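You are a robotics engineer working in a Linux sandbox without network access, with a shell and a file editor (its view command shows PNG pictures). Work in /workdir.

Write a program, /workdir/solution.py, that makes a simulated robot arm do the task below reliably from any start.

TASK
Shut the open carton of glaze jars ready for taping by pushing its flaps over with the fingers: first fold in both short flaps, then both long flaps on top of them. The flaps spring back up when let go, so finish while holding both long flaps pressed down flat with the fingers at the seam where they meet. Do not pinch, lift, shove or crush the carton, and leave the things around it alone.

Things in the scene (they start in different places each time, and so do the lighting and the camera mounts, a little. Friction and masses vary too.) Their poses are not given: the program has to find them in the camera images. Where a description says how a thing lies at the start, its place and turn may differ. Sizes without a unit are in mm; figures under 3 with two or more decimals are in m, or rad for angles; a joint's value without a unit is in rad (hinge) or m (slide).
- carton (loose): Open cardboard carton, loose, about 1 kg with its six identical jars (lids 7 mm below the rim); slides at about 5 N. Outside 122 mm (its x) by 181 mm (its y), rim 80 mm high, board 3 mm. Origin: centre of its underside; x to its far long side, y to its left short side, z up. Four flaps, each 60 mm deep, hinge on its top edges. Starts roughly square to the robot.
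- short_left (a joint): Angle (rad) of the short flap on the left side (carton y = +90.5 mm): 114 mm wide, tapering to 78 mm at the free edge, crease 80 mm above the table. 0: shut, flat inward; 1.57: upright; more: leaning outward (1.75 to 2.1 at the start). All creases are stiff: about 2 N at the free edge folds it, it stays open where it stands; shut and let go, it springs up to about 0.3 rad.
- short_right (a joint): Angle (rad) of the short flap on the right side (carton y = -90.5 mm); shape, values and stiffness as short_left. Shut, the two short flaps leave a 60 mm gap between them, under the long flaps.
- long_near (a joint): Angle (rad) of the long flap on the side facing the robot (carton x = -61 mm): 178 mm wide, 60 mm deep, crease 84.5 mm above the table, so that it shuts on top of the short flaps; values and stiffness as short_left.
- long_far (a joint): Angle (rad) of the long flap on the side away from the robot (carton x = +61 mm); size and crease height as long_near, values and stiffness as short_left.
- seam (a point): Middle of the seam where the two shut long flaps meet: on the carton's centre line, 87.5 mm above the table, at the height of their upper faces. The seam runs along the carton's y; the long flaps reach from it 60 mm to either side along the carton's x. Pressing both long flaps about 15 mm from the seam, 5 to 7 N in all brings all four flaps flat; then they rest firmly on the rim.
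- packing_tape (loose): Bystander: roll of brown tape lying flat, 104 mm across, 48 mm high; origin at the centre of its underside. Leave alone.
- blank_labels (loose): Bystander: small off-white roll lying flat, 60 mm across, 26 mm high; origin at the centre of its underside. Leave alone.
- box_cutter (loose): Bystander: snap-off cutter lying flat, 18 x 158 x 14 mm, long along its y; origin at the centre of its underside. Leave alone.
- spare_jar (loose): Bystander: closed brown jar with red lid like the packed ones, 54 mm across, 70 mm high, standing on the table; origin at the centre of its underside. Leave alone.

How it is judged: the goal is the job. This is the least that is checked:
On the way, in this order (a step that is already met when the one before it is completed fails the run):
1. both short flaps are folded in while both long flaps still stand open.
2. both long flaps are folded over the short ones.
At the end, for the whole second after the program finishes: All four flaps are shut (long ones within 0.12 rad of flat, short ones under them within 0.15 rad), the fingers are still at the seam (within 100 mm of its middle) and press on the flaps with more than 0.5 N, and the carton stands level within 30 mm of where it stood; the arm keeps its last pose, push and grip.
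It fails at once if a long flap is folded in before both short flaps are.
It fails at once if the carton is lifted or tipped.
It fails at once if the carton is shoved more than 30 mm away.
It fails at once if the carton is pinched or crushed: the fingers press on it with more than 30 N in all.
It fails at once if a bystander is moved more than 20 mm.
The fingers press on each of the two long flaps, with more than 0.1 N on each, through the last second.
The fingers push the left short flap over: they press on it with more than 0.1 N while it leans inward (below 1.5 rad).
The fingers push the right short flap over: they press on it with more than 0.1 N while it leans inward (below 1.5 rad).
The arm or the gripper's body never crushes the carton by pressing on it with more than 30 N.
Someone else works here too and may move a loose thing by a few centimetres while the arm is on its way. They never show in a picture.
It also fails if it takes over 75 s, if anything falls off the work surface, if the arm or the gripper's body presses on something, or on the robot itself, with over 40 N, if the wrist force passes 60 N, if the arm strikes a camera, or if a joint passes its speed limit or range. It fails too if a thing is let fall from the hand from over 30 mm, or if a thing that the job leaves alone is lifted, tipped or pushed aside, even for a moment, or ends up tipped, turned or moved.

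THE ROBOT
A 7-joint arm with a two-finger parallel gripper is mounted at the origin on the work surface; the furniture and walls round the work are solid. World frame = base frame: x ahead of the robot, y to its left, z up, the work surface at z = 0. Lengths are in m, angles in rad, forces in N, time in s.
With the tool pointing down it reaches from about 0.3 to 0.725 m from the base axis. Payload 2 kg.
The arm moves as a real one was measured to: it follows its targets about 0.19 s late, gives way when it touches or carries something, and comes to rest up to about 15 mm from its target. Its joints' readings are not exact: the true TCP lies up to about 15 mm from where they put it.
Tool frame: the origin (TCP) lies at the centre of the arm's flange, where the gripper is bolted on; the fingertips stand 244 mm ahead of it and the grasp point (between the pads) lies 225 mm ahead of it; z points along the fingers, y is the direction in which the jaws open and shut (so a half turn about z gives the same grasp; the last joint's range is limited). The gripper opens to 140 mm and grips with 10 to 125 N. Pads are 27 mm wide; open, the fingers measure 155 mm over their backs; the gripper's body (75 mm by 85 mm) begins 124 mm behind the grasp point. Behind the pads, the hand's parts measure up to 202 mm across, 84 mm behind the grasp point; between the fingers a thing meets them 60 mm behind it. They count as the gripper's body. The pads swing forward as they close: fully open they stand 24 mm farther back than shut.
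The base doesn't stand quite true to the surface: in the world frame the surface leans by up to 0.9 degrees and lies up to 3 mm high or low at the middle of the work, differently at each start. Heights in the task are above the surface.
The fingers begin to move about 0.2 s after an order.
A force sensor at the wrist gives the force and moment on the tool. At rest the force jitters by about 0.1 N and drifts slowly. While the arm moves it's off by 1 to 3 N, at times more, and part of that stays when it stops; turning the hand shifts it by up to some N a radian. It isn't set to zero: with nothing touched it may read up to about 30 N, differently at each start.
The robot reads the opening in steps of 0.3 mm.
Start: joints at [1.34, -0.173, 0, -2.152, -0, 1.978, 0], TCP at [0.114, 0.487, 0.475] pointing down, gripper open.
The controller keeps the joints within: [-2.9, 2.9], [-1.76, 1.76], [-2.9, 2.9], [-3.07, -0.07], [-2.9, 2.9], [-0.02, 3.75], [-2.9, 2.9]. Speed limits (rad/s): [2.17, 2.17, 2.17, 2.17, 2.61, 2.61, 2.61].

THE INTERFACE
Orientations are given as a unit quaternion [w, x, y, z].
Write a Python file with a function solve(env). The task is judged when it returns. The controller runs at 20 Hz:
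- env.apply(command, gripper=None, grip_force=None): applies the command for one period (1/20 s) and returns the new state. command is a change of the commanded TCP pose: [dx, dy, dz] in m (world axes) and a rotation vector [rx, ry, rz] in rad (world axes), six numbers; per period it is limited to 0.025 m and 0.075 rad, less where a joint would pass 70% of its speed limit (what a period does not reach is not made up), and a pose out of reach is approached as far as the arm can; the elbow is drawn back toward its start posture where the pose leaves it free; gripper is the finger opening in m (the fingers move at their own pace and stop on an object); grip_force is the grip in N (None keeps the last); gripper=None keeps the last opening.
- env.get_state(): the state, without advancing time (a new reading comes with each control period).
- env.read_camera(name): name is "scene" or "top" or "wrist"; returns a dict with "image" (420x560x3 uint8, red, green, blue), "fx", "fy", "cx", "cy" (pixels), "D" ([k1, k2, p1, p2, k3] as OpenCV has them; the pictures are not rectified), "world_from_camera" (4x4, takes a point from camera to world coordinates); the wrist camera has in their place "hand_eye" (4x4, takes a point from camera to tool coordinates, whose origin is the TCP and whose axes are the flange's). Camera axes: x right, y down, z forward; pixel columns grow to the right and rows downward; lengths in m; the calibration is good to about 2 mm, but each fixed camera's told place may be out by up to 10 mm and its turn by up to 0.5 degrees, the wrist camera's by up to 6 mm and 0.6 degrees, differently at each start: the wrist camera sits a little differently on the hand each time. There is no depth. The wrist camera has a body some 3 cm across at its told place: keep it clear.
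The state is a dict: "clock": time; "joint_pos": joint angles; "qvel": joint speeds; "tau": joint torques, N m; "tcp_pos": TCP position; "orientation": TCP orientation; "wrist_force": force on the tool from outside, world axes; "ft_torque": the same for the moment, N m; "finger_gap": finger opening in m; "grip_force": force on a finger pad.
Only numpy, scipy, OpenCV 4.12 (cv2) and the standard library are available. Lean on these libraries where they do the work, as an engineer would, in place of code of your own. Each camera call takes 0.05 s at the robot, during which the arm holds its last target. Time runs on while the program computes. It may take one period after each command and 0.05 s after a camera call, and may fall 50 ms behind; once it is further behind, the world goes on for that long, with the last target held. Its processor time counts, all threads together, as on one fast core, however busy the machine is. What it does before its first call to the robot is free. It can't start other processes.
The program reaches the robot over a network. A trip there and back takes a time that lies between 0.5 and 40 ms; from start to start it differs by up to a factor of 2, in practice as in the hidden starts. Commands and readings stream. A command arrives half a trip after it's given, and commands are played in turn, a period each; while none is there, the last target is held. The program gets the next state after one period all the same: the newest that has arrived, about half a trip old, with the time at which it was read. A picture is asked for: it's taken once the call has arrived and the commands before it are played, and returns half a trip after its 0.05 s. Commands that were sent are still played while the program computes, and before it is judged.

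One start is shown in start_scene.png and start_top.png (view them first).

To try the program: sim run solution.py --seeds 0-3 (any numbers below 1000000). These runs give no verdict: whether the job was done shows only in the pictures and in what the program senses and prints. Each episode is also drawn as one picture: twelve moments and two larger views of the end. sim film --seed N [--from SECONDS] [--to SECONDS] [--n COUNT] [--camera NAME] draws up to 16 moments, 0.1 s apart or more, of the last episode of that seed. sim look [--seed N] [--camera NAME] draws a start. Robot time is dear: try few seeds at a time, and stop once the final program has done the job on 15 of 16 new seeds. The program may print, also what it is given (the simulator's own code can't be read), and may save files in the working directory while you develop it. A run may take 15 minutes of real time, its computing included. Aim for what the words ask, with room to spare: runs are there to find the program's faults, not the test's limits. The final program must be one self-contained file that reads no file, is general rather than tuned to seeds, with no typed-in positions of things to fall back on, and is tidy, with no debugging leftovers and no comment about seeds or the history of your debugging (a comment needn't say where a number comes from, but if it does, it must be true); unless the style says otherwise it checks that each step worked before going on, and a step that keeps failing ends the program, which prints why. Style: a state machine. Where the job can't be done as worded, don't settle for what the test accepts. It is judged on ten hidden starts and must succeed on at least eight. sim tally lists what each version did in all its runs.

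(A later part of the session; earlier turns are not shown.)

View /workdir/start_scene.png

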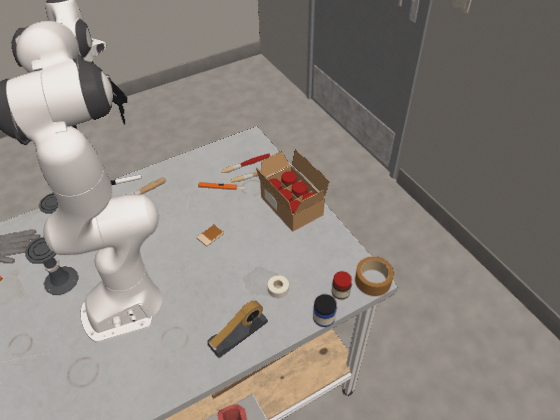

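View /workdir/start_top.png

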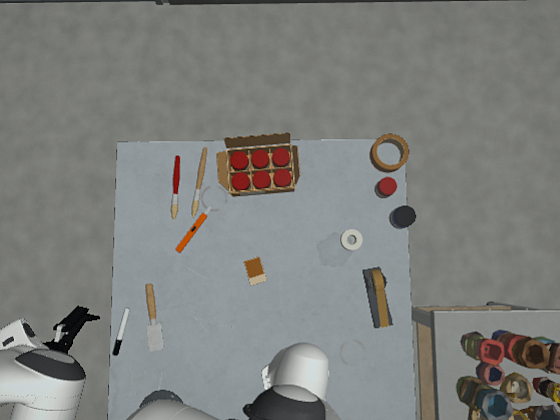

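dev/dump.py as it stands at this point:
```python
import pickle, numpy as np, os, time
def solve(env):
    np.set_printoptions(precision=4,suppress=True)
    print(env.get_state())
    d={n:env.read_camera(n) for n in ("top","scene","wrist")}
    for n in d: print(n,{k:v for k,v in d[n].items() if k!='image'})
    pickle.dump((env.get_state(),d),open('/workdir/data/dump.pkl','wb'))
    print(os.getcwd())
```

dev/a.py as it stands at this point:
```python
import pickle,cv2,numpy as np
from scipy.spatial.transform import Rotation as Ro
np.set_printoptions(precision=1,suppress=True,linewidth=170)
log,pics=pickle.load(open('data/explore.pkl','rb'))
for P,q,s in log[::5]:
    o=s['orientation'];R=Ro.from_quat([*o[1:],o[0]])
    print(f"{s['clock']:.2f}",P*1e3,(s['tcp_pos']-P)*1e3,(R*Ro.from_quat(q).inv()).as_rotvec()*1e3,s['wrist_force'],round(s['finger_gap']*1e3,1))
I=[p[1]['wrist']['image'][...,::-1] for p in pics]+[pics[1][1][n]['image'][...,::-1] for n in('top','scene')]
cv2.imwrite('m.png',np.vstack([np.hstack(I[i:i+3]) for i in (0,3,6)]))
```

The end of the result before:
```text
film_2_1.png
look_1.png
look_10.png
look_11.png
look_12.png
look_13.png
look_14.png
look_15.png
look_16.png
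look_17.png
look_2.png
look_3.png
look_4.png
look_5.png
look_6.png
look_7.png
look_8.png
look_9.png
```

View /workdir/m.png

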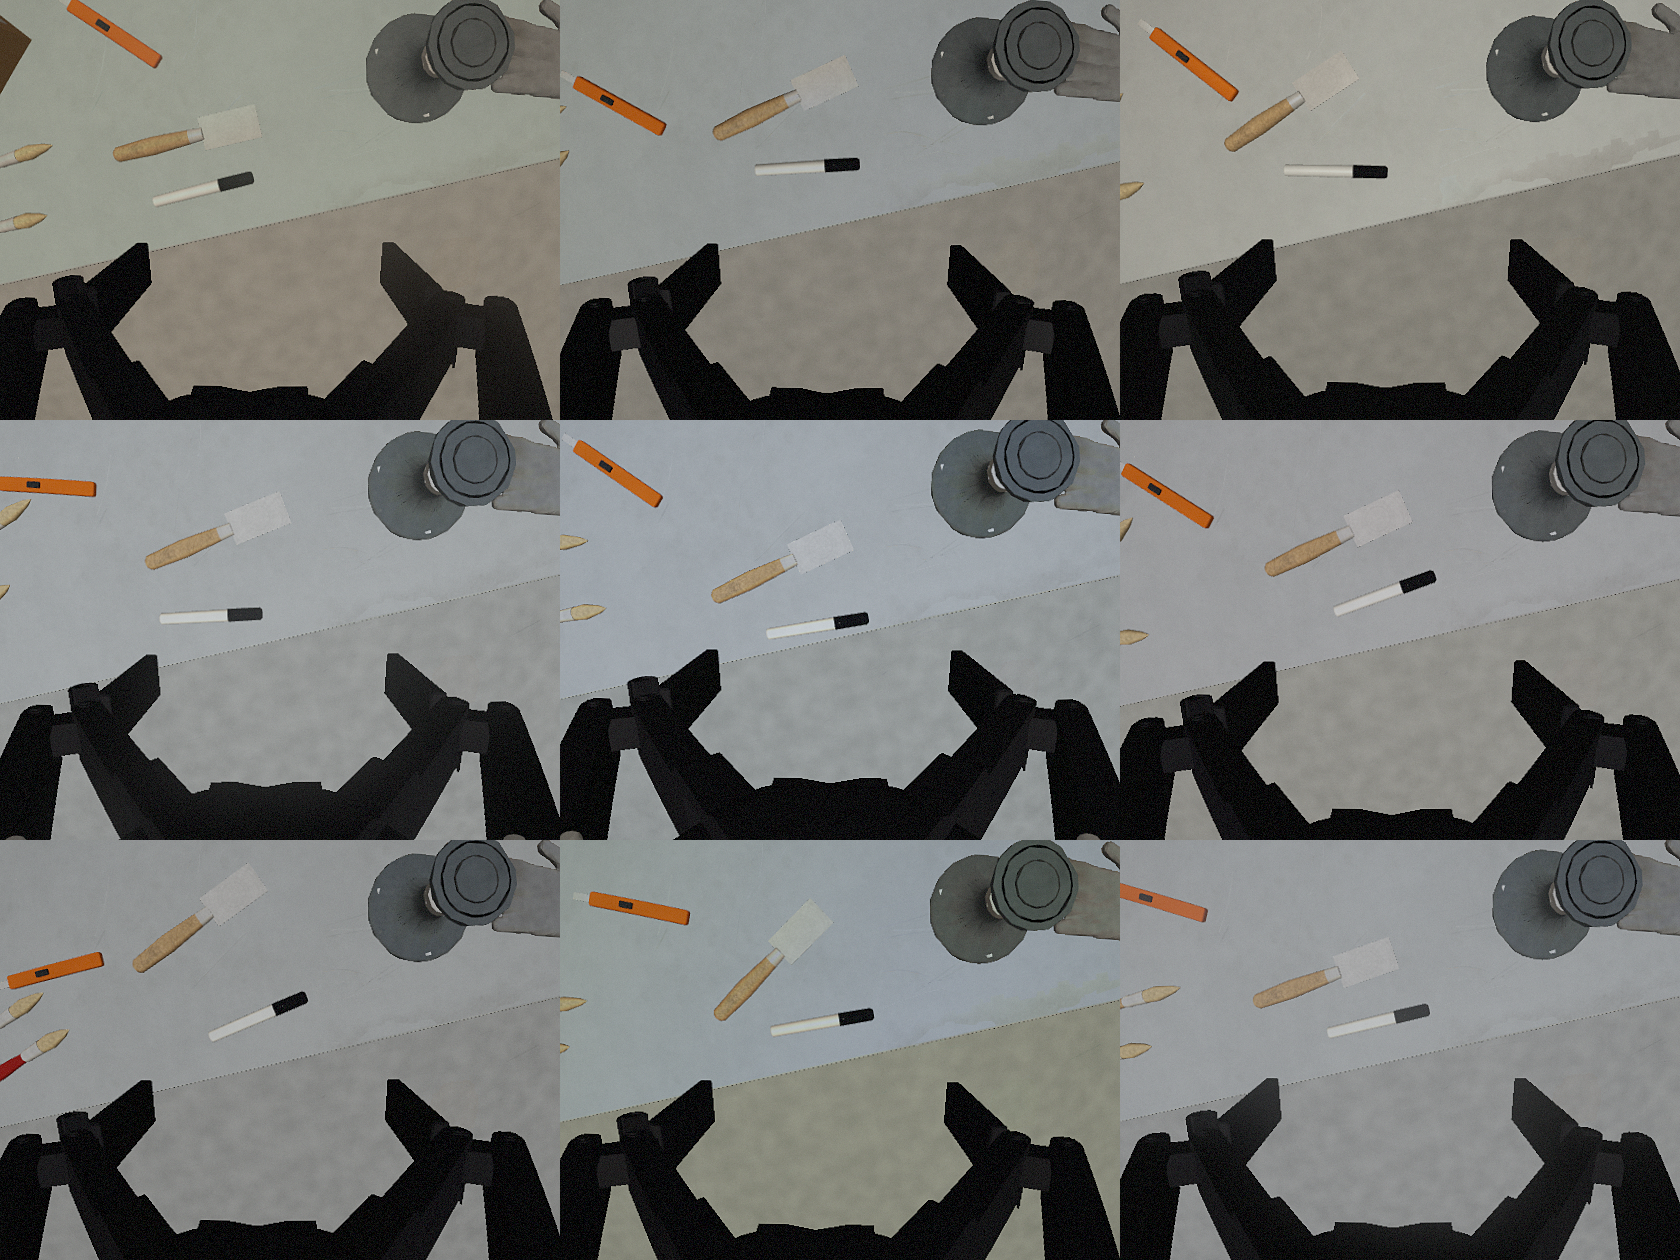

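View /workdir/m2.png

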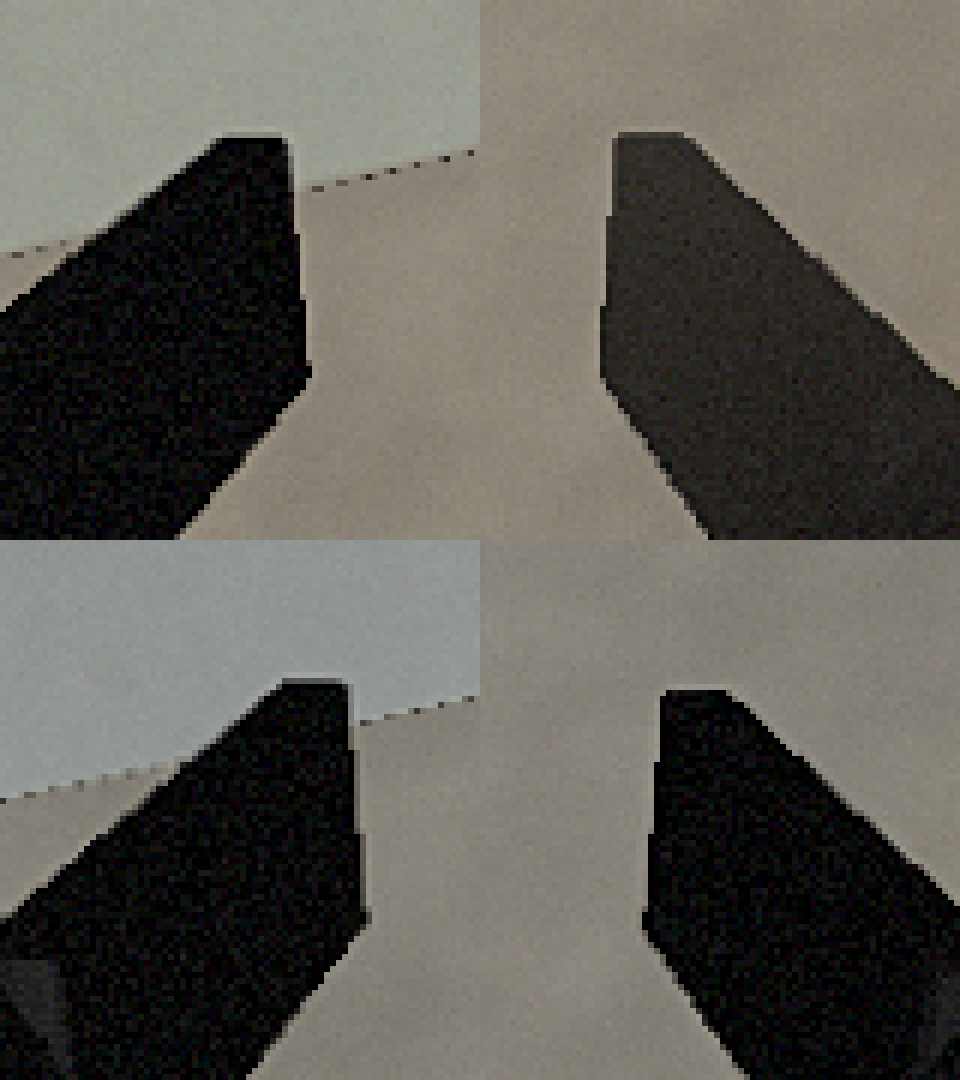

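```bash
cd /workdir; cat > solution.py <<'E'
"""Shut a carton: fold its short flaps, then its long flaps, and hold the seam down.

State machine:

    FIND -> SURVEY -> INSPECT -> PRESS -> DONE
                       |   ^
                       v   |
                       FOLD

FIND     spots the six red lids with a fixed camera.
SURVEY   measures the carton from above with the wrist camera.
INSPECT  measures the carton's place and all flap angles, and picks the next step.
FOLD     pushes one flap over with the shut fingers, along an arc about its crease.
PRESS    sets one finger on either side of the seam and holds a steady force.

The jaw axis is kept along the carton's x throughout. Units: m, rad, N, s.
"""
from collections import Counter, namedtuple
from itertools import combinations

import cv2
import numpy as np
from scipy.optimize import least_squares, minimize
from scipy.spatial.transform import Rotation

# ---------------------------------------------------------------- the carton
HALF_X, HALF_Y, RIM_Z, BOARD = 0.061, 0.0905, 0.080, 0.003
FLAP_DEPTH, SEAM_Z = 0.060, 0.0875
LID_Z, LID_RADIUS = 0.073, 0.0255
LIDS = np.array([[x, y, LID_Z] for x in (-0.029, 0.029) for y in (-0.058, 0.0, 0.058)])
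UP = np.array([0.0, 0.0, 1.0])

# ------------------------------------------------------------------ the hand
TIP = np.array([0.0, 0.0, 0.244])       # middle of the shut fingertips, tool frame
OPEN_GAP, OPEN_TIP_Z = 0.140, 0.220
PAD_HALF_WIDTH, PAD_THICKNESS = 0.0135, 0.0075
TOOL_IN_CARTON = np.array([[0.0, 1, 0], [1, 0, 0], [0, 0, -1]])

# finger_half: from the middle of the shut fingers to the face that meets this flap
Flap = namedtuple("Flap", "name outward crease half_base half_edge finger_half end_angle")
FLAPS = [
    Flap(name, np.array(out), np.array(out) * half + UP * z, base, edge, finger, end)
    for name, out, half, z, base, edge, finger, end in (
        ("short_left", (0, 1, 0), HALF_Y, RIM_Z, 0.057, 0.039, PAD_HALF_WIDTH, 0.15),
        ("short_right", (0, -1, 0), HALF_Y, RIM_Z, 0.057, 0.039, PAD_HALF_WIDTH, 0.15),
        ("long_near", (-1, 0, 0), HALF_X, 0.0845, 0.089, 0.089, PAD_THICKNESS, 0.25),
        ("long_far", (1, 0, 0), HALF_X, 0.0845, 0.089, 0.089, PAD_THICKNESS, 0.25),
    )
]
SHORT, LONG = (0, 1), (2, 3)

# ------------------------------------------------------------------ the plan
PERIOD = 0.05
VIEW = np.array([0.0, 0.035, 0.195])    # fingertip place from which the whole carton shows
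TRAVEL_Z = 0.168                        # fingertips clear an upright flap
CLEARANCE = 0.016                       # from a flap's edge when coming down beside it
OVERLAP = 0.012                         # the fingers push this far in from the free edge
FOLDED_SHORT, FOLDED_LONG = 0.55, 0.70  # a flap under this angle is folded in
STANDING = 1.35                         # a flap over this angle stands open
MOVED = 0.008                           # a carton that shifts more is measured anew
BUMP_FORCE, JAM_FORCE = 6.0, 15.0
PRESS_GAP, PRESS_FORCE = 0.030, 11.0
MAX_MISFIT = 0.15
MAX_TRIES = 3
LAST_START = 65.0                       # no step begins later than this


class GiveUp(Exception):
    """The job can't go on; the message says why."""


def pose(rotation, position):
    matrix = np.eye(4)
    matrix[:3, :3], matrix[:3, 3] = rotation, position
    return matrix


def small_pose(position, rotvec):
    return pose(Rotation.from_rotvec(rotvec).as_matrix(), position)


def planar_pose(x, y, turn):
    return small_pose([x, y, 0.0], [0.0, 0.0, turn])


def transform(matrix, points):
    return points @ matrix[:3, :3].T + matrix[:3, 3]


def flap_point(flap, angle, along, above):
    """Carton-frame point `along` the flap from its crease and `above` its inner face."""
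    c, s = np.cos(angle), np.sin(angle)
    return flap.crease + flap.outward * (above * s - along * c) + UP * (along * s + above * c)


def push_point(flap, angle):
    """Where the fingertips are when they hold the flap at `angle`."""
    if angle > np.pi / 2:   # the free edge leans on the side of the fingers
        contact = flap_point(flap, angle, FLAP_DEPTH, BOARD) - UP * OVERLAP
    else:                   # the corner of the fingers rests on the flap's face
        contact = flap_point(flap, angle, FLAP_DEPTH - OVERLAP, BOARD)
    return contact + flap.outward * flap.finger_half


# ==================================================================== vision
BACKGROUND, CARDBOARD, RED, HIDDEN = range(4)
RING = np.array([[np.cos(a), np.sin(a), 0.0] for a in np.arange(32) * np.pi / 16])


class Picture:
    """An undistorted image and the pose of the camera that took it."""

    def __init__(self, shot, world_from_camera):
        self.K = np.array([[shot["fx"], 0, shot["cx"]], [0, shot["fy"], shot["cy"]], [0, 0, 1]])
        self.rgb = cv2.undistort(shot["image"], self.K, np.asarray(shot["D"])).astype(np.float32)
        self.pose = np.asarray(world_from_camera)
        self.camera_from_world = np.linalg.inv(self.pose)

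    def project(self, frame, points):
        """Pixels of points given in a frame whose world pose is `frame`."""
        p = transform(self.camera_from_world @ frame, points) @ self.K.T
        return p[..., :2] / p[..., 2:]

    def on_plane(self, pixels, height):
        rays = np.c_[pixels, np.ones(len(pixels))] @ (self.pose[:3, :3] @ np.linalg.inv(self.K)).T
        return self.pose[:3, 3] + rays * ((height - self.pose[2, 3]) / rays[:, 2:])

    def labels(self):
        r, g, b = cv2.split(cv2.GaussianBlur(self.rgb, (0, 0), 0.8))
        labels = np.full(r.shape, BACKGROUND, np.uint8)
        labels[r - b > 0.115 * (r + g + b)] = CARDBOARD
        labels[(r - g > 30) & (r - g > 0.72 * (r - b))] = RED
        hand = cv2.morphologyEx(((r < 80) & (r - b < 16)).astype(np.uint8),
                                cv2.MORPH_OPEN, np.ones((5, 5)))
        labels[cv2.dilate(hand, np.ones((5, 5))) > 0] = HIDDEN
        return labels


def sample(channel, pixels):
    return cv2.remap(channel, pixels.astype(np.float32), None, cv2.INTER_LINEAR,
                     borderMode=cv2.BORDER_REPLICATE)


def find_edges(channel, pixels, normals, reach):
    """The pixels, each moved along its normal to where the channel falls fastest."""
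    steps = np.arange(-reach, reach + 0.01, 0.25)
    line = pixels[:, None] + steps[:, None] * normals[:, None]
    fall = sample(channel, line - 0.75 * normals[:, None]) - sample(channel, line + 0.75 * normals[:, None])
    weight = np.maximum(fall - 0.6 * fall.max(axis=1, keepdims=True), 1e-6)
    return pixels + normals * (weight @ steps / weight.sum(axis=1))[:, None]


def unit(vectors):
    return vectors / np.linalg.norm(vectors, axis=-1, keepdims=True)


def calibrate_hand_eye(shot):
    """The hand-eye pose corrected so that it fits the open fingertips, or None."""
    told = np.asarray(shot["hand_eye"])
    picture = Picture(shot, told)
    darkness = -picture.rgb.mean(axis=2)
    shifts = np.mgrid[-25:26, -25:26].reshape(2, -1).T
    points, normals, edges = [], [], []
    for side in (-1, 1):
        inner = [[x, side * OPEN_GAP / 2, OPEN_TIP_Z] for x in np.linspace(-0.010, 0.008, 10)]
        front = [[-PAD_HALF_WIDTH, side * (OPEN_GAP / 2 + y), OPEN_TIP_Z]
                 for y in np.linspace(0.0015, 0.005, 6)]
        outline = np.array(inner + front)
        outward = np.array([[0, -side, 0]] * len(inner) + [[-1, 0, 0]] * len(front))
        pixels = picture.project(np.eye(4), outline)
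        normal = unit(picture.project(np.eye(4), outline + 0.001 * outward) - pixels)
        tried = pixels + shifts[:, None]
        contrast = sample(darkness, tried - 1.5 * normal) - sample(darkness, tried + 1.5 * normal)
        score = np.minimum(contrast[:, :len(inner)].mean(axis=1), contrast[:, len(inner):].mean(axis=1))
        if score.max() < 20:
            return None
        points.append(outline)
        normals.append(normal)
        edges.append(find_edges(darkness, tried[score.argmax()], normal, 3))
    points, normals, edges = map(np.vstack, (points, normals, edges))

    def residuals(p):
        misfit = picture.project(small_pose(p[:3], p[3:]), points) - edges
        return np.r_[(misfit * normals).sum(axis=1), p[:3] / 0.004, p[3:] / 0.006]

    p = least_squares(residuals, np.zeros(6), x_scale=0.001).x
    if np.linalg.norm(p[:3]) > 0.015:
        return None
    return np.linalg.inv(small_pose(p[:3], p[3:])) @ told


def find_lid_grid(picture):
    """Rough carton pose from the two-by-three grid of red lids, or None."""
    red = cv2.erode((picture.labels() == RED).astype(np.uint8), np.ones((3, 3)))
    spots = []
    for contour in cv2.findContours(red, cv2.RETR_EXTERNAL, cv2.CHAIN_APPROX_NONE)[0]:
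        outline = picture.on_plane(contour[:, 0], LID_Z)[:, :2].astype(np.float32)
        centre, radius = cv2.minEnclosingCircle(outline)
        if 0.6 < radius / LID_RADIUS < 1.4 and cv2.contourArea(outline) > 1.3 * radius ** 2:
            spots.append(complex(*centre))
    spots, grid = np.array(spots), LIDS[:, 0] + 1j * LIDS[:, 1]
    best_cost, best = np.inf, None
    for a, b in combinations(spots, 2):
        for first, second in ((0, 2), (2, 0), (3, 5), (5, 3)):
            turn = (b - a) / (grid[second] - grid[first])
            if abs(abs(turn) - 1) > 0.15 or turn.real < 0:
                continue
            distance = abs((a + (grid - grid[first]) * turn)[:, None] - spots)
            seen = distance.min(axis=1) < 0.012
            cost = np.minimum(distance.min(axis=1), 0.012).sum()
            if seen.sum() >= 5 and cost < best_cost:
                best_cost, best = cost, np.polyfit(grid[seen], spots[distance.argmin(axis=1)][seen], 1)
    if best is None:
        return None
    return planar_pose(best[1].real, best[1].imag, np.angle(best[0]))


def fit_lids(picture, rough):
    """Full carton pose from the outlines of the lids, or None if they don't fit."""
    redness = cv2.GaussianBlur(picture.rgb[..., 0] - picture.rgb[..., 1], (0, 0), 0.7)
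    points = (LIDS[:, None] + LID_RADIUS * RING).reshape(-1, 3)
    outward = np.tile(RING, (len(LIDS), 1))
    # Where a lid's side faces the camera, its top has no clean outline.
    eye = transform(np.linalg.inv(rough), picture.pose[:3, 3])
    clean = ((eye - points) * outward).sum(axis=1) < 0.005
    points, outward = points[clean], outward[clean]

    def carton(p):
        return rough @ small_pose(p[:3], p[3:])

    def residuals(p, edges, normals):
        misfit = picture.project(carton(p), points) - edges
        return np.r_[(misfit * normals).sum(axis=1), p[3:5] / 0.015]

    p = np.zeros(6)
    for reach in (7, 4, 3):
        pixels = picture.project(carton(p), points)
        normals = unit(picture.project(carton(p), points + 0.001 * outward) - pixels)
        edges = find_edges(redness, pixels, normals, reach)
        fit = least_squares(residuals, p, args=(edges, normals), loss="soft_l1", f_scale=0.5, x_scale=0.001)
        p = fit.x
    return carton(p) if np.percentile(abs(fit.fun), 75) < 1.0 else None


class Silhouette:
    """Compares a picture's colour labels with a drawing of the carton."""

    CORNERS = np.array([[-1, -1, 0], [1, -1, 0], [1, 1, 0], [-1, 1, 0]]) * [HALF_X, HALF_Y, 0]
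    BODY = np.vstack([CORNERS, CORNERS + UP * RIM_Z])
    DISCS = LIDS[:, None] + LID_RADIUS * RING[::2]

    def __init__(self, picture):
        self.picture, self.seen = picture, picture.labels()

    def draw(self, carton, angles):
        canvas = np.zeros_like(self.seen)

        def fill(points, label):
            pixels = np.round(self.picture.project(carton, points) * 16).astype(np.int32)
            cv2.fillConvexPoly(canvas, cv2.convexHull(pixels), label, shift=4)

        fill(self.BODY, CARDBOARD)
        for disc in self.DISCS:
            fill(disc, RED)
        for flap, angle in zip(FLAPS, angles):
            sideways = np.array([flap.outward[1], flap.outward[0], 0])
            fill(np.array([flap_point(flap, angle, along, above) + sideways * half * side
                           for along, half in ((0, flap.half_base), (FLAP_DEPTH, flap.half_edge))
                           for above in (0, BOARD) for side in (-1, 1)]), CARDBOARD)
        return canvas

    def cost(self, carton, angles):
        return np.count_nonzero(self.draw(carton, angles) != self.seen)

    def misfit(self, carton, angles):
        """Share of the drawn carton, where the hand doesn't hide it, that looks wrong."""
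        drawn = self.draw(carton, angles)
        shown = (drawn != BACKGROUND) & (self.seen != HIDDEN)
        return np.mean(drawn[shown] != self.seen[shown]) if shown.any() else 1.0

    def fit_place(self, carton, angles, step):
        """The carton slid and turned on the table to where it fits best."""
        def moved(p):
            return carton @ planar_pose(p[0], p[1], p[2] / HALF_Y)

        options = dict(initial_simplex=np.vstack([np.zeros(3), step * np.eye(3)]),
                       xatol=0.0003, fatol=np.inf, maxfev=120)
        return moved(minimize(lambda p: self.cost(moved(p), angles), np.zeros(3),
                              method="Nelder-Mead", options=options).x)

    def fit_angles(self, carton, angles):
        angles = list(angles)
        for i in range(len(FLAPS)):
            def cost(angle):
                return self.cost(carton, angles[:i] + [angle] + angles[i + 1:])

            # A flap that is covered by others fits equally at many angles: keep the expected one.
            coarse = min([angles[i], *np.arange(0.0, 2.75, 0.15)], key=cost)
            angles[i] = min(coarse + np.array([0, -0.03, 0.03, -0.06, 0.06]), key=cost)
        return angles


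# ======================================================================= arm
class Arm:
    """Steers the fingertips, trimming out the sag and friction of the joints."""

    LAG, KP, KI, MAX_TRIM = 0.19, 0.4, 2.5, 0.025

    def __init__(self, env):
        self.env, self.state = env, env.get_state()
        self.sent = self.tool()
        self.goal, self.goal_rotation = self.tip(), self.sent[:3, :3]
        self.expected = self.goal.copy()    # the goal as a faultless arm would follow it
        self.integral, self.trim = np.zeros(3), np.zeros(3)
        self.gap = OPEN_GAP
        self.forces = [self.state["wrist_force"]]
        self.tare()

    def tool(self):
        rotation = Rotation.from_quat(self.state["orientation"], scalar_first=True)
        return pose(rotation.as_matrix(), self.state["tcp_pos"])

    def tip(self):
        return transform(self.tool(), TIP)

    def tare(self):
        self.force_zero = np.mean(self.forces[-4:], axis=0)

    def force(self):
        return np.mean(self.forces[-3:], axis=0) - self.force_zero

    def step(self, servo=True):
        """One period toward the goal; without `servo` the trim is left as it is."""
        if servo:
            error = self.expected - self.tip()
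            self.integral = np.clip(self.integral + self.KI * PERIOD * error, -self.MAX_TRIM, self.MAX_TRIM)
            self.trim = self.integral + self.KP * error
        target = pose(self.goal_rotation, self.goal + self.trim - self.goal_rotation @ TIP)
        turn = Rotation.from_matrix(target[:3, :3] @ self.sent[:3, :3].T).as_rotvec()
        self.state = self.env.apply(np.r_[target[:3, 3] - self.sent[:3, 3], turn], gripper=self.gap)
        self.sent = target
        self.expected += (self.goal - self.expected) * PERIOD / (self.LAG + PERIOD)
        self.forces.append(self.state["wrist_force"])

    def follow(self, points, speed, rotation=None, max_force=np.inf, servo=True):
        """Run through the points at a mean speed. False if stopped by too great a force."""
        path = np.vstack([self.goal, points])
        length = np.r_[0, np.cumsum(np.linalg.norm(np.diff(path, axis=0), axis=1))]
        start = self.goal_rotation
        turn = np.zeros(3) if rotation is None else Rotation.from_matrix(rotation @ start.T).as_rotvec()
        duration = max(length[-1] / speed, np.linalg.norm(turn) / 0.6, 3.0 * np.sqrt(length[-1]), 0.2)
        for t in np.linspace(0, 1, int(duration / PERIOD) + 1)[1:]:
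            share = t * t * (3 - 2 * t)
            self.goal = np.array([np.interp(share * length[-1], length, axis) for axis in path.T])
            self.goal_rotation = Rotation.from_rotvec(share * turn).as_matrix() @ start
            self.step(servo)
            if np.linalg.norm(self.force()) > max_force:
                self.goal = self.tip()
                return False
        return True

    def settle(self, tolerance, timeout=1.2):
        """Wait until the fingertips are at the goal and the fingers have their opening."""
        for _ in range(int(timeout / PERIOD)):
            self.step()
            if np.linalg.norm(self.goal - self.tip()) < tolerance and self.gap_reached():
                return True
        return False

    def come_to_rest(self):
        tips = [self.tip()]
        for _ in range(30):
            self.step(servo=False)
            tips.append(self.tip())
            if len(tips) > 3 and np.linalg.norm(tips[-1] - tips[-4]) < 0.0006 and self.gap_reached():
                return

    def gap_reached(self):
        return abs(self.state["finger_gap"] - self.gap) < 0.002


# ======================================================================= job
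class Job:
    """Each state is a method that returns the next state, or None when the job is done."""

    def __init__(self, env):
        self.env, self.arm = env, Arm(env)
        self.hand_eye = None
        self.carton = None                  # world pose
        self.angles = [1.9] * len(FLAPS)    # as last seen, or as expected after a push
        self.next_flap = None
        self.touched = False
        self.tries = Counter()

    def run(self):
        state = self.find
        while state is not None:
            if self.arm.state["clock"] > LAST_START:
                raise GiveUp(f"no time left to {state.__name__}")
            state = state()

    # -- helpers
    def report(self, text):
        print(f"{self.arm.state['clock']:5.1f} s  {text}")

    def retry(self, state, reason):
        self.tries[reason] += 1
        if self.tries[reason] >= MAX_TRIES:
            raise GiveUp(f"{reason} ({MAX_TRIES} times)")
        self.report(f"{reason}: going back to {state.__name__}")
        return state

    def move(self, points, speed=0.15, **options):
        """Move the fingertips through points given in the carton's frame."""
        rotation = self.carton[:3, :3] @ TOOL_IN_CARTON
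        return self.arm.follow(transform(self.carton, np.array(points)), speed, rotation, **options)

    def tip_in_carton(self):
        return transform(np.linalg.inv(self.carton), self.arm.tip())

    def rise(self):
        x, y, z = self.tip_in_carton()
        if z < TRAVEL_Z - 0.005:
            self.move([x, y, TRAVEL_Z])

    def go_to_view(self):
        self.rise()
        self.arm.gap = OPEN_GAP
        self.move(VIEW, speed=0.2)
        self.arm.come_to_rest()

    def wrist_picture(self):
        shot = self.env.read_camera("wrist")
        self.arm.state = self.env.get_state()
        return Picture(shot, self.arm.tool() @ self.hand_eye)

    def shift_to(self, carton):
        """How far the carton's corners would have moved to be at this pose."""
        shift = transform(carton, Silhouette.CORNERS) - transform(self.carton, Silhouette.CORNERS)
        return np.linalg.norm(shift, axis=1).max()

    def carton_has_moved(self):
        view = Silhouette(self.wrist_picture())
        found = view.fit_place(self.carton, self.angles, 0.01)
        gain = view.misfit(self.carton, self.angles) - view.misfit(found, self.angles)
        return self.shift_to(found) > MOVED and gain > 0.05

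    # -- states
    def find(self):
        if self.hand_eye is None:
            self.hand_eye = calibrate_hand_eye(self.env.read_camera("wrist"))
        if self.hand_eye is None:
            return self.retry(self.find, "the wrist camera doesn't show the fingertips")
        for name in ("top", "scene"):
            shot = self.env.read_camera(name)
            carton = find_lid_grid(Picture(shot, shot["world_from_camera"]))
            if carton is not None:
                self.carton = carton
                return self.survey
        return self.retry(self.find, "no fixed camera shows the carton's lids")

    def survey(self):
        self.go_to_view()
        picture = self.wrist_picture()
        rough = find_lid_grid(picture)
        carton = None if rough is None else fit_lids(picture, rough)
        if carton is None:
            return self.retry(self.find, "the wrist camera doesn't show the lids")
        shift, self.carton = self.shift_to(carton), carton
        if shift > 0.025:
            return self.retry(self.survey, "the carton is off the middle of the view")
        self.report(f"carton at {np.round(carton[:3, 3], 3)}")
        return self.inspect

    def inspect(self):
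        if np.linalg.norm(self.tip_in_carton() - VIEW) > 0.025:
            self.go_to_view()
        view = Silhouette(self.wrist_picture())
        carton, angles = self.carton, self.angles
        for step in (0.015, 0.003):
            carton = view.fit_place(carton, angles, step)
            angles = view.fit_angles(carton, angles)
        misfit, shift = view.misfit(carton, angles), self.shift_to(carton)
        self.report(f"flaps at {np.round(angles, 2)}, carton shift {shift * 1000:.0f} mm, misfit {misfit:.2f}")
        if misfit > MAX_MISFIT:
            return self.retry(self.inspect if self.touched else self.survey,
                              "the picture doesn't fit the carton")
        self.carton, self.angles = carton, angles
        if shift > 0.025:
            return self.retry(self.inspect, "the carton has been moved")

        if all(angles[i] > STANDING for i in LONG):
            waiting = [i for i in SHORT if angles[i] > FOLDED_SHORT]
        elif all(self.tries[FLAPS[i].name] for i in SHORT):
            waiting = []
        else:
            raise GiveUp("a long flap leans in before the short flaps are folded")
        waiting += [i for i in LONG if angles[i] > FOLDED_LONG]
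        if not waiting:
            return self.press
        self.next_flap = waiting[0]
        return self.fold

    def fold(self):
        flap, angle = FLAPS[self.next_flap], self.angles[self.next_flap]
        if self.tries[flap.name] >= MAX_TRIES:
            raise GiveUp(f"{flap.name} doesn't stay folded")
        arc = [push_point(flap, a) for a in np.linspace(angle, flap.end_angle, 30)]
        beside = arc[0] + CLEARANCE * (flap.outward * np.sin(angle) + UP * max(np.cos(angle), 0))

        self.arm.gap = 0.0
        self.move([*beside[:2], TRAVEL_Z])
        if not self.arm.settle(0.004):
            return self.retry(self.inspect, "the hand doesn't get above the flap")
        if self.carton_has_moved():
            return self.retry(self.inspect, "the carton has been moved")
        self.arm.tare()
        if not self.move(beside, speed=0.05, max_force=BUMP_FORCE):
            return self.retry(self.inspect, "the fingers met something beside the flap")
        self.arm.settle(0.003, timeout=0.5)
        if self.carton_has_moved():
            return self.retry(self.inspect, "the carton has been moved")

        self.arm.tare()
        self.touched = True
        self.tries[flap.name] += 1
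        if self.move(arc, speed=0.04, max_force=JAM_FORCE):
            self.arm.settle(0.003, timeout=0.4)
        self.report(f"pushed {flap.name}, last force {np.linalg.norm(self.arm.force()):.1f} N")
        self.angles[self.next_flap] = 0.35
        return self.inspect

    def press(self):
        arm = self.arm
        top = max(flap_point(FLAPS[i], self.angles[i], FLAP_DEPTH, BOARD)[2] for i in LONG)
        arm.gap = PRESS_GAP
        self.move([[0, 0, TRAVEL_Z], [0, 0, top + 0.010]], speed=0.08)
        if not arm.settle(0.002, timeout=2.0):
            return self.retry(self.inspect, "the hand doesn't get above the seam")
        arm.come_to_rest()
        arm.tare()
        self.move([0, 0, SEAM_Z + 0.004], speed=0.025, max_force=PRESS_FORCE)

        # From here on the trim is frozen, so that the fingers can't drag the carton.
        up, steady = self.carton[:3, 2], 0
        for _ in range(int(4.0 / PERIOD)):
            lack = PRESS_FORCE - arm.force() @ up
            arm.goal = arm.goal - up * np.clip(0.0012 * lack, -0.01, 0.01) * PERIOD
            arm.step(servo=False)
            steady = steady + 1 if abs(lack) < 1.5 else 0
            if steady * PERIOD > 0.4:
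                break
        for _ in range(10):
            arm.step(servo=False)

        force, (x, _, z) = arm.force() @ up, self.tip_in_carton()
        self.report(f"pressing with {force:.1f} N, fingertips {x * 1000:.1f} mm beside "
                    f"and {(z - SEAM_Z) * 1000:.1f} mm above the seam")
        if abs(force - PRESS_FORCE) > 3.5 or abs(z - SEAM_Z) > 0.005 or abs(x) > PRESS_GAP / 3:
            return self.retry(self.inspect, "the long flaps aren't held flat")
        return None


def solve(env):
    job = Job(env)
    try:
        job.run()
        job.report("done: the carton is held shut")
    except GiveUp as reason:
        job.report(f"gave up: {reason}")
E
cat > dev/off.py <<'E'
import sys,pickle,time;sys.path.insert(0,'/workdir')
from solution import *
import solution as S
np.set_printoptions(precision=2,suppress=True,linewidth=170)
s,d=pickle.load(open('data/dump.pkl','rb'))
log,pics=pickle.load(open('data/explore.pkl','rb'))
def pr(T): return None if T is None else np.r_[T[:3,3]*1e3,np.degrees(Rotation.from_matrix(T[:3,:3]).as_euler('xyz'))]
for n in('top','scene'): print(n,pr(find_lid_grid(Picture(d[n],d[n]['world_from_camera']))))
he=calibrate_hand_eye(d['wrist']);print(pr(d['wrist']['hand_eye']),pr(he),pr(calibrate_hand_eye(pics[0][1]['wrist'])))
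out=[]
for st,p in pics:
    T=pose(Rotation.from_quat(st['orientation'],scalar_first=True).as_matrix(),st['tcp_pos'])
    P=Picture(p['wrist'],T@he);r=find_lid_grid(P);t=time.time()
    f=fit_lids(P,r) if r is not None else None
    print(pr(r),pr(f),time.time()-t)
    if f is not None: C=f
    v=Silhouette(P);t=time.time();a=v.fit_angles(C,[1.9]*4);c=v.fit_place(C,a,.01);print('    ',np.array(a),pr(c),v.misfit(c,a),time.time()-t)
    pal=np.array([[200,200,200],[60,120,160],[0,0,255],[0,0,0]],np.uint8)
    im=pal[v.seen];im[(v.draw(c,a)!=v.seen)&(v.seen!=3)]=(255,0,0);out.append(im)
out+= [out[0]*0]*2
cv2.imwrite('m.png',np.vstack([np.hstack(out[i:i+3]) for i in (0,3,6)]))
E
python3 dev/off.py
```

View /workdir/m.png

```text
top [450.03 194.21   0.     0.     0.    38.47]
scene None
[-73.02  -4.48  19.13 -12.71   0.05 -90.  ] [-75.76  -7.35  21.51 -12.64   0.18 -89.84] [-75.76  -7.35  21.37 -12.64   0.18 -89.83]
[469.21 179.93   0.     0.     0.    38.33] [471.45 181.4   -0.73  -0.06  -2.25  38.1 ] 0.038167476654052734
     [1.87 1.74 2.01 1.95] [471.42 181.63  -0.72  -0.07  -2.25  38.26] 0.05045910024736908 0.1901228427886963
[468.07 180.47   0.     0.     0.    38.22] [469.92 181.63  -0.45  -0.09  -1.75  38.18] 0.038492679595947266
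     [1.87 2.25 2.01 1.95] [469.61 181.58  -0.46  -0.09  -1.75  38.33] 0.05203683265521274 0.1947190761566162
[468.44 178.03   0.     0.     0.    38.34] [467.29 180.38  -1.3    1.26  -0.03  38.13] 0.036312103271484375
     [1.9  1.87 2.04 1.92] [467.04 180.44  -1.29   1.26  -0.04  38.48] 0.06095845632664382 0.19767427444458008
None None 4.5299530029296875e-06
     [1.92 1.9  2.04 1.95] [466.44 182.53  -1.25   1.26  -0.03  37.98] 0.06946951736737934 0.18863844871520996
None None 4.76837158203125e-06
     [1.9  1.9  2.07 1.87] [467.24 179.01  -1.32   1.26  -0.04  38.36] 0.09900752361133344 0.203216552734375
[470.96 179.54   0.     0.     0.    37.68] [465.95 178.23  -2.44   0.64   2.32  37.99] 0.03219485282897949
     [1.87 1.87 2.13 1.83] [465.84 178.18  -2.44   0.63   2.32  37.86] 0.06041996485795306 0.1932518482208252
[466.78 176.68   0.     0.     0.    38.33] [469.11 178.81   0.57  -0.64  -1.55  37.99] 0.03562331199645996
     [1.83 1.87 1.95 1.95] [469.54 179.03   0.58  -0.65  -1.55  38.13] 0.06251629839536865 0.20105242729187012
```

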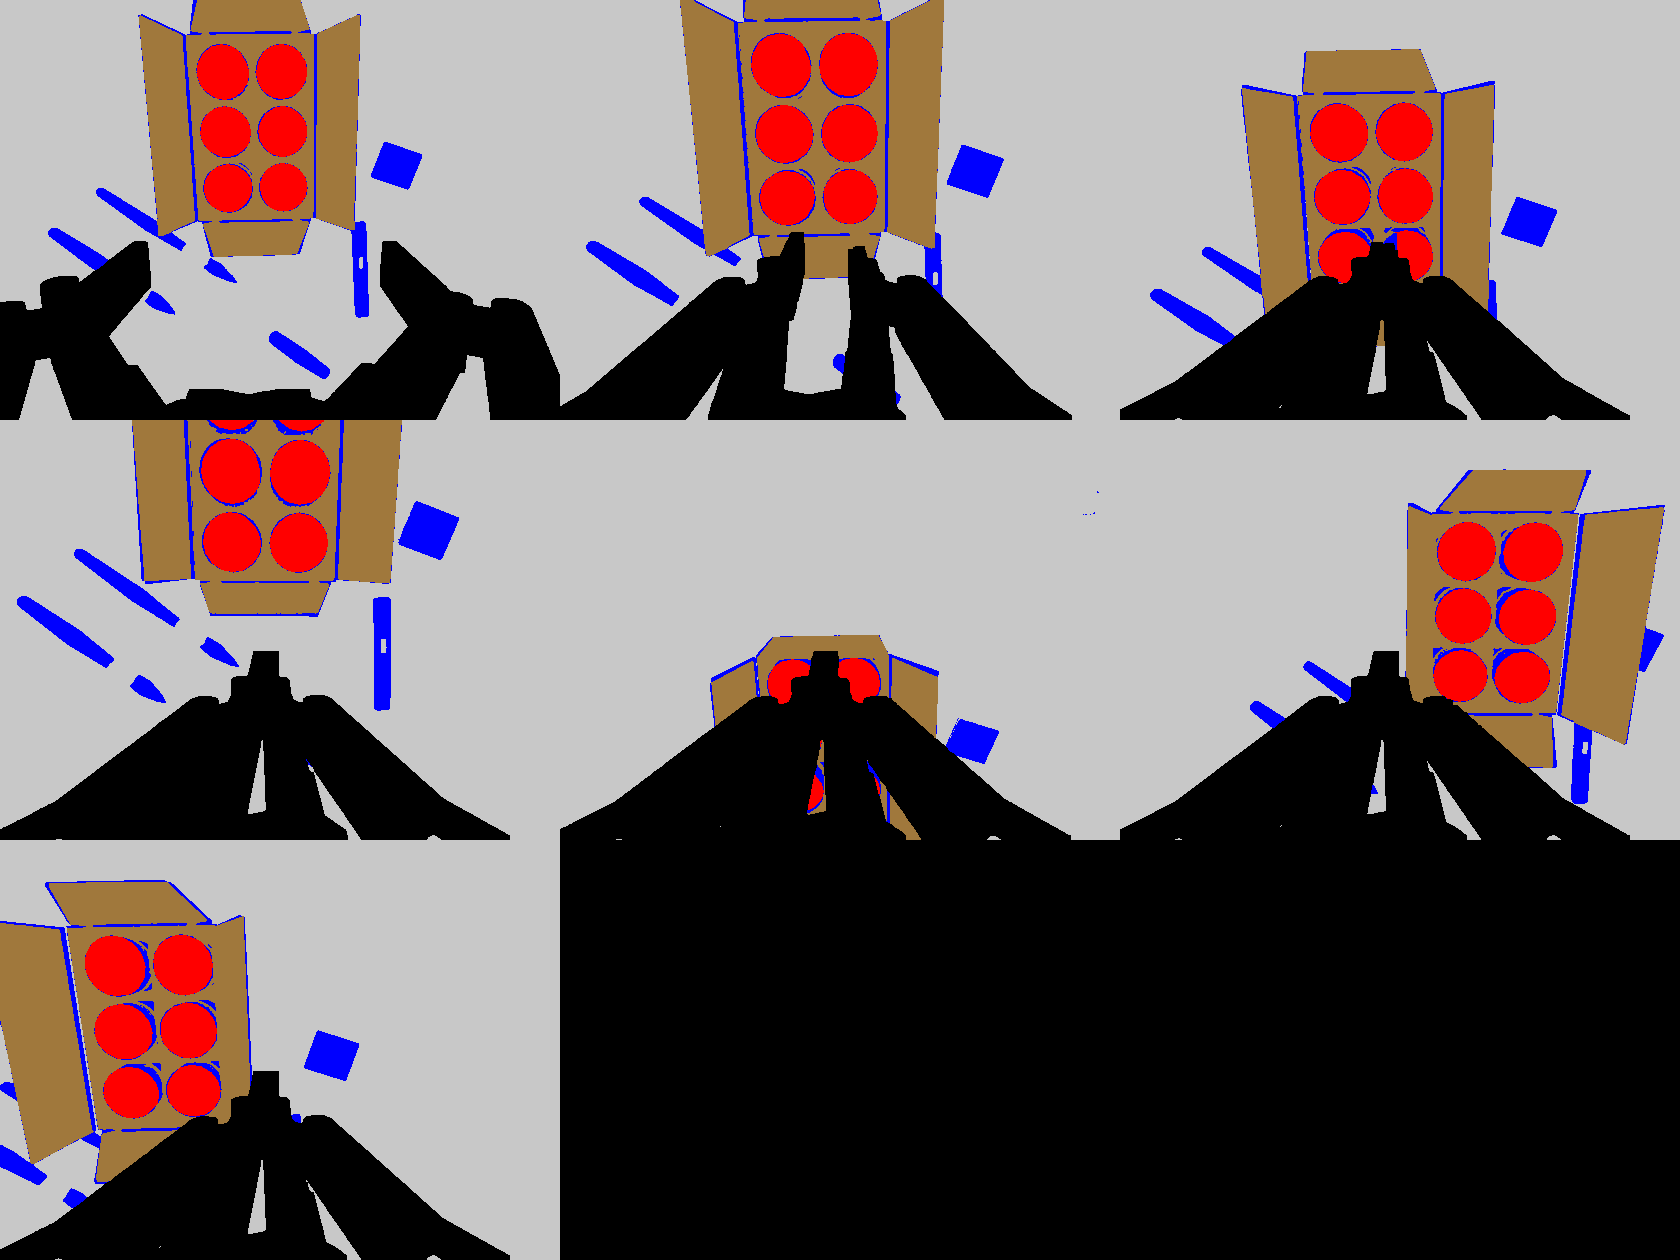

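```bash
cd /workdir; cat > dev/cal.py <<'E'
import sys,pickle,time;sys.path.insert(0,'/workdir')
from solution import *
np.set_printoptions(precision=2,suppress=True,linewidth=170)
s,d=pickle.load(open('data/dump.pkl','rb'))
log,pics=pickle.load(open('data/explore.pkl','rb'))
def pr(T): return None if T is None else np.r_[T[:3,3]*1e3,np.degrees(Rotation.from_matrix(T[:3,:3]).as_euler('xyz'))]
he=calibrate_hand_eye(d['wrist'])
V=[]
for k in (0,1,2,5,6):
    st,p=pics[k]
    T=pose(Rotation.from_quat(st['orientation'],scalar_first=True).as_matrix(),st['tcp_pos'])
    P=Picture(p['wrist'],T@he);f=fit_lids(P,find_lid_grid(P));lab=P.labels()
    red=cv2.GaussianBlur(P.rgb[...,0]-P.rgb[...,1],(0,0),.7)
    idx=np.repeat(np.arange(6),32);out=np.tile(RING,(6,1));pts=LIDS[idx]+LID_RADIUS*out
    eye=transform(np.linalg.inv(f),P.pose[:3,3]);px=P.project(f,pts)
    ok=(((eye-pts)*out).sum(1)<.005)&(cv2.dilate(lab,np.ones((9,9)))[px[:,1].astype(int),px[:,0].astype(int)]!=3)
    idx,out,pts,px=idx[ok],out[ok],pts[ok],px[ok]
    n=unit(P.project(f,pts+.001*out)-px);e=find_edges(red,px,n,3)
    # rim inner edge: bright rim -> dark wall
    rp=[];ro=[]
    for sx in(-1,1):
        for y in np.linspace(-.07,.07,15): rp.append([sx*.058,y,.08]);ro.append([-sx,0,0])
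        for x in np.linspace(-.045,.045,10): rp.append([x,sx*.0875,.08]);ro.append([0,-sx,0])
    rp,ro=np.array(rp),np.array(ro);px=P.project(f,rp)
    ok=(((eye-rp)*ro).sum(1)>.02)&(cv2.dilate(lab,np.ones((9,9)))[px[:,1].astype(int),px[:,0].astype(int)]!=3)
    rp,ro,px=rp[ok],ro[ok],px[ok]
    rn=unit(P.project(f,rp+.001*ro)-px);re=find_edges(P.rgb[...,0].copy(),px,rn,3)
    V.append((P,f,idx,out,n,e,rp,rn,re))
for free in (0,1):
  def res(x):
    L=LIDS.copy()
    if free: L[:,:2]+=x[1:13].reshape(6,2)
    else: L[:,:2]+=np.sign(L[:,:2])*x[1:3]
    r=[x[1:13]]
    for i,(P,f,idx,out,n,e,rp,rn,re) in enumerate(V):
        C=f@small_pose(x[13+6*i:16+6*i],x[16+6*i:19+6*i])
        r+=[((P.project(C,L[idx]+(LID_RADIUS+x[0])*out)-e)*n).sum(1),((P.project(C,rp)-re)*rn).sum(1)]
    return np.concatenate(r)
  o=least_squares(res,np.zeros(43),loss='soft_l1',f_scale=.3,x_scale=.001);x=o.x
  print(x[:13]*1e3,np.median(abs(o.fun)))
  for i,v in enumerate(V): print(pr(v[1]@small_pose(x[13+6*i:16+6*i],x[16+6*i:19+6*i])))
E
python3 dev/cal.py
```

```text
[-0.81  0.37 -0.04  0.    0.    0.   -0.    0.    0.   -0.    0.   -0.    0.  ] 0.19382842414899681
[470.16 180.3    2.9   -0.15  -0.7   38.08]
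[469.   180.87   2.78  -0.12  -0.62  38.19]
[467.69 178.39   2.21  -0.25   0.8   38.21]
[467.91 179.1    0.38   0.22   0.55  37.93]
[468.09 177.46   3.24  -1.03  -0.18  38.  ]
[-0.83 -0.39  0.18 -0.66  0.13 -0.85  0.04 -0.21 -0.45 -0.01 -0.65  0.37 -0.52] 0.08677164368009621
[470.36 180.01   3.1   -0.66  -0.52  38.25]
[469.2  180.58   3.    -0.67  -0.44  38.36]
[469.17 179.14   2.29  -0.64  -0.46  38.34]
[469.39 179.     1.58  -0.72   0.16  38.34]
[468.16 178.38   2.85  -0.6   -0.39  38.31]
```

```bash
cd /workdir; python3 - <<'E'
s=open('solution.py').read()
a=s.index('def fit_lids');b=s.index('class Silhouette')
s=s[:a]+'''def fit_outline(picture, rough, channel, points, falls, reaches):
    """Carton pose at which the channel falls off at the points, in the given directions, or None."""
    level = rough[:3, :3].T @ UP

    def carton(p):
        return rough @ small_pose(p[:3], p[3:])

    def residuals(p, edges, normals):
        misfit = picture.project(carton(p), points) - edges
        lean = Rotation.from_rotvec(p[3:]).apply(UP) - level
        return np.r_[(misfit * normals).sum(axis=1), lean[:2] / 0.02]

    p = np.zeros(6)
    for reach in reaches:
        pixels = picture.project(carton(p), points)
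        normals = unit(picture.project(carton(p), points + 0.001 * falls) - pixels)
        edges = find_edges(channel, pixels, normals, reach)
        fit = least_squares(residuals, p, args=(edges, normals), loss="soft_l1", f_scale=0.5, x_scale=0.001)
        p = fit.x
    return carton(p) if np.percentile(abs(fit.fun), 75) < 1.0 else None


def measure_carton(picture):
    """Pose of the open carton seen from above: first by its lids, then by its rim. Or None."""
    carton = find_lid_grid(picture)
    if carton is None:
        return None
    red, green, _ = cv2.split(cv2.GaussianBlur(picture.rgb, (0, 0), 0.6))

    points = (LIDS[:, None] + LID_RADIUS * RING).reshape(-1, 3)
    outward = np.tile(RING, (len(LIDS), 1))
    # Where a lid's side faces the camera, its top has no clean outline.
    eye = transform(np.linalg.inv(carton), picture.pose[:3, 3])
    clean = ((eye - points) * outward).sum(axis=1) < 0.005
    carton = fit_outline(picture, carton, red - green, points[clean], outward[clean], (7, 4))
    if carton is None:
        return None

    # The top of the rim is brighter than the inside of the walls.
    corners = CORNERS - np.sign(CORNERS) * BOARD + UP * RIM_Z
    sides = np.roll(corners, -1, axis=0) - corners
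    shares = np.linspace(0.06, 0.94, 30)
    points = (corners[:, None] + shares[:, None] * sides[:, None]).reshape(-1, 3)
    inward = np.repeat(unit(np.cross(UP, sides)), len(shares), axis=0)
    return fit_outline(picture, carton, red, points, inward, (3, 2))


'''+s[b:]
s=s.replace('''    CORNERS = np.array([[-1, -1, 0], [1, -1, 0], [1, 1, 0], [-1, 1, 0]]) * [HALF_X, HALF_Y, 0]
''','').replace('Silhouette.CORNERS','CORNERS')
s=s.replace('''LID_Z, LID_RADIUS = 0.073, 0.0255''','''CORNERS = np.array([[-1, -1, 0], [1, -1, 0], [1, 1, 0], [-1, 1, 0]]) * [HALF_X, HALF_Y, 0]
LID_Z, LID_RADIUS = 0.073, 0.025''')
s=s.replace('''        picture = self.wrist_picture()
        rough = find_lid_grid(picture)
        carton = None if rough is None else fit_lids(picture, rough)
''','''        carton = measure_carton(self.wrist_picture())
''').replace("the wrist camera doesn't show the lids","the wrist camera doesn't show the open carton")
open('solution.py','w').write(s)
o=open('dev/off.py').read().replace("fit_lids(P,r) if r is not None else None","measure_carton(P)");open('dev/off.py','w').write(o)
E
python3 dev/off.py
cat > dev/tail.py <<'E'

_solve=solve
def solve(env):
    import pickle,time
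    L=dict(steps=[],pics=[],rep=[])
    class W:
        def get_state(s): return env.get_state()
        def apply(s,*a,**k):
            st=env.apply(*a,**k); j=J[0]
            L['steps'].append((st,j.arm.goal.copy(),j.arm.expected.copy(),j.arm.trim.copy(),j.carton,j.arm.force_zero)); return st
        def read_camera(s,n):
            r=env.read_camera(n); j=J[0]; L['pics'].append((n,r,env.get_state(),j.carton,list(j.angles),j.hand_eye)); return r
    J=[];init=Job.__init__
    def i2(s,e): J.append(s);init(s,e)
    Job.__init__=i2
    try: _solve(W())
    finally:
        Job.__init__=init
        if J[0].hand_eye is not None: print('he corr',np.round((J[0].hand_eye-L['pics'][0][1]['hand_eye'])[:3,3]*1e3,1))
        L['end']={n:env.read_camera(n) for n in('wrist','scene')}
        pickle.dump(L,open(f'/workdir/data/log_{int(time.time()*10)}.pkl','wb'))
E
cat solution.py dev/tail.py > dev/logged.py; sim run dev/logged.py --seeds 1
```

```text
top [450.03 194.21   0.     0.     0.    38.47]
scene None
[-73.02  -4.48  19.13 -12.71   0.05 -90.  ] [-75.76  -7.35  21.51 -12.64   0.18 -89.84] [-75.76  -7.35  21.37 -12.64   0.18 -89.83]
[469.21 179.93   0.     0.     0.    38.33] [470.16 179.94   2.79  -0.44  -0.33  38.24] 0.100006103515625
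     [1.86 1.77 2.04 1.87] [470.65 180.1    2.8   -0.44  -0.33  38.1 ] 0.059207371734734296 0.22339582443237305
[468.07 180.47   0.     0.     0.    38.22] [468.91 180.51   2.7   -0.34  -0.23  38.37] 0.09284543991088867
     [1.84 2.7  2.04 1.9 ] [468.57 180.33   2.69  -0.34  -0.23  38.32] 0.060480125165012465 0.22655367851257324
[468.44 178.03   0.     0.     0.    38.34] [468.87 178.67   2.08  -0.85  -0.04  38.31] 0.085784912109375
     [1.83 1.87 2.04 1.87] [469.47 178.57   2.09  -0.85  -0.04  38.21] 0.06563347386338896 0.22720694541931152
None None 0.013168096542358398
     [1.87 1.9  2.01 1.93] [467.82 180.63   2.05  -0.85  -0.05  38.05] 0.07561711643255682 0.19868969917297363
None None 0.014692544937133789
     [0.6  1.9  2.04 1.83] [468.73 177.22   2.1   -0.85  -0.04  38.71] 0.0968849644346333 0.2301321029663086
[470.96 179.54   0.     0.     0.    37.68] [468.43 178.78   0.83  -0.33   0.4   38.21] 0.09634065628051758
     [1.87 1.87 2.04 1.87] [468.71 178.88   0.83  -0.33   0.4   38.12] 0.06721274491088627 0.22339749336242676
[466.78 176.68   0.     0.     0.    38.33] [468.41 179.06   2.13  -0.26  -0.4   38.45] 0.06395792961120605
     [1.87 1.87 2.01 1.9 ] [468.34 178.6    2.13  -0.26  -0.4   38.37] 0.07193106176576824 0.1369314193725586
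seed 1: ran (42.41 s, 0.49 s of it while the program computed)
  peaks (forces smoothed over 0.04 s; joint_speed as a share of its limit): {'wrist_N': 9.85, 'joint_speed': 0.46}
  printed:
      2.8 s  carton at [0.47  0.18  0.003]
      3.9 s  flaps at [1.87 1.87 2.01 1.9 ], carton shift 2 mm, misfit 0.06
      8.6 s  pushed short_left, last force 2.8 N
     10.5 s  flaps at [0.32 1.87 2.01 1.9 ], carton shift 1 mm, misfit 0.06
     15.7 s  pushed short_right, last force 3.0 N
     18.0 s  flaps at [ 0.32 -0.06  2.01  1.9 ], carton shift 0 mm, misfit 0.06
     23.4 s  pushed long_near, last force 5.3 N
     25.3 s  flaps at [-0.12 -0.06  0.27  1.9 ], carton shift 1 mm, misfit 0.05
     31.4 s  pushed long_far, last force 5.5 N
     33.5 s  flaps at [-0.12 -0.15  0.3   0.3 ], carton shift 1 mm, misfit 0.04
     41.0 s  pressing with 9.7 N, fingertips 6.6 mm beside and -0.9 mm above the seam
     41.0 s  done: the carton is held shut
    he corr [-2.7 -2.9  2.4]
seed 1 drawn, picture: /workdir/pics/film_3_1.png
1 run
```

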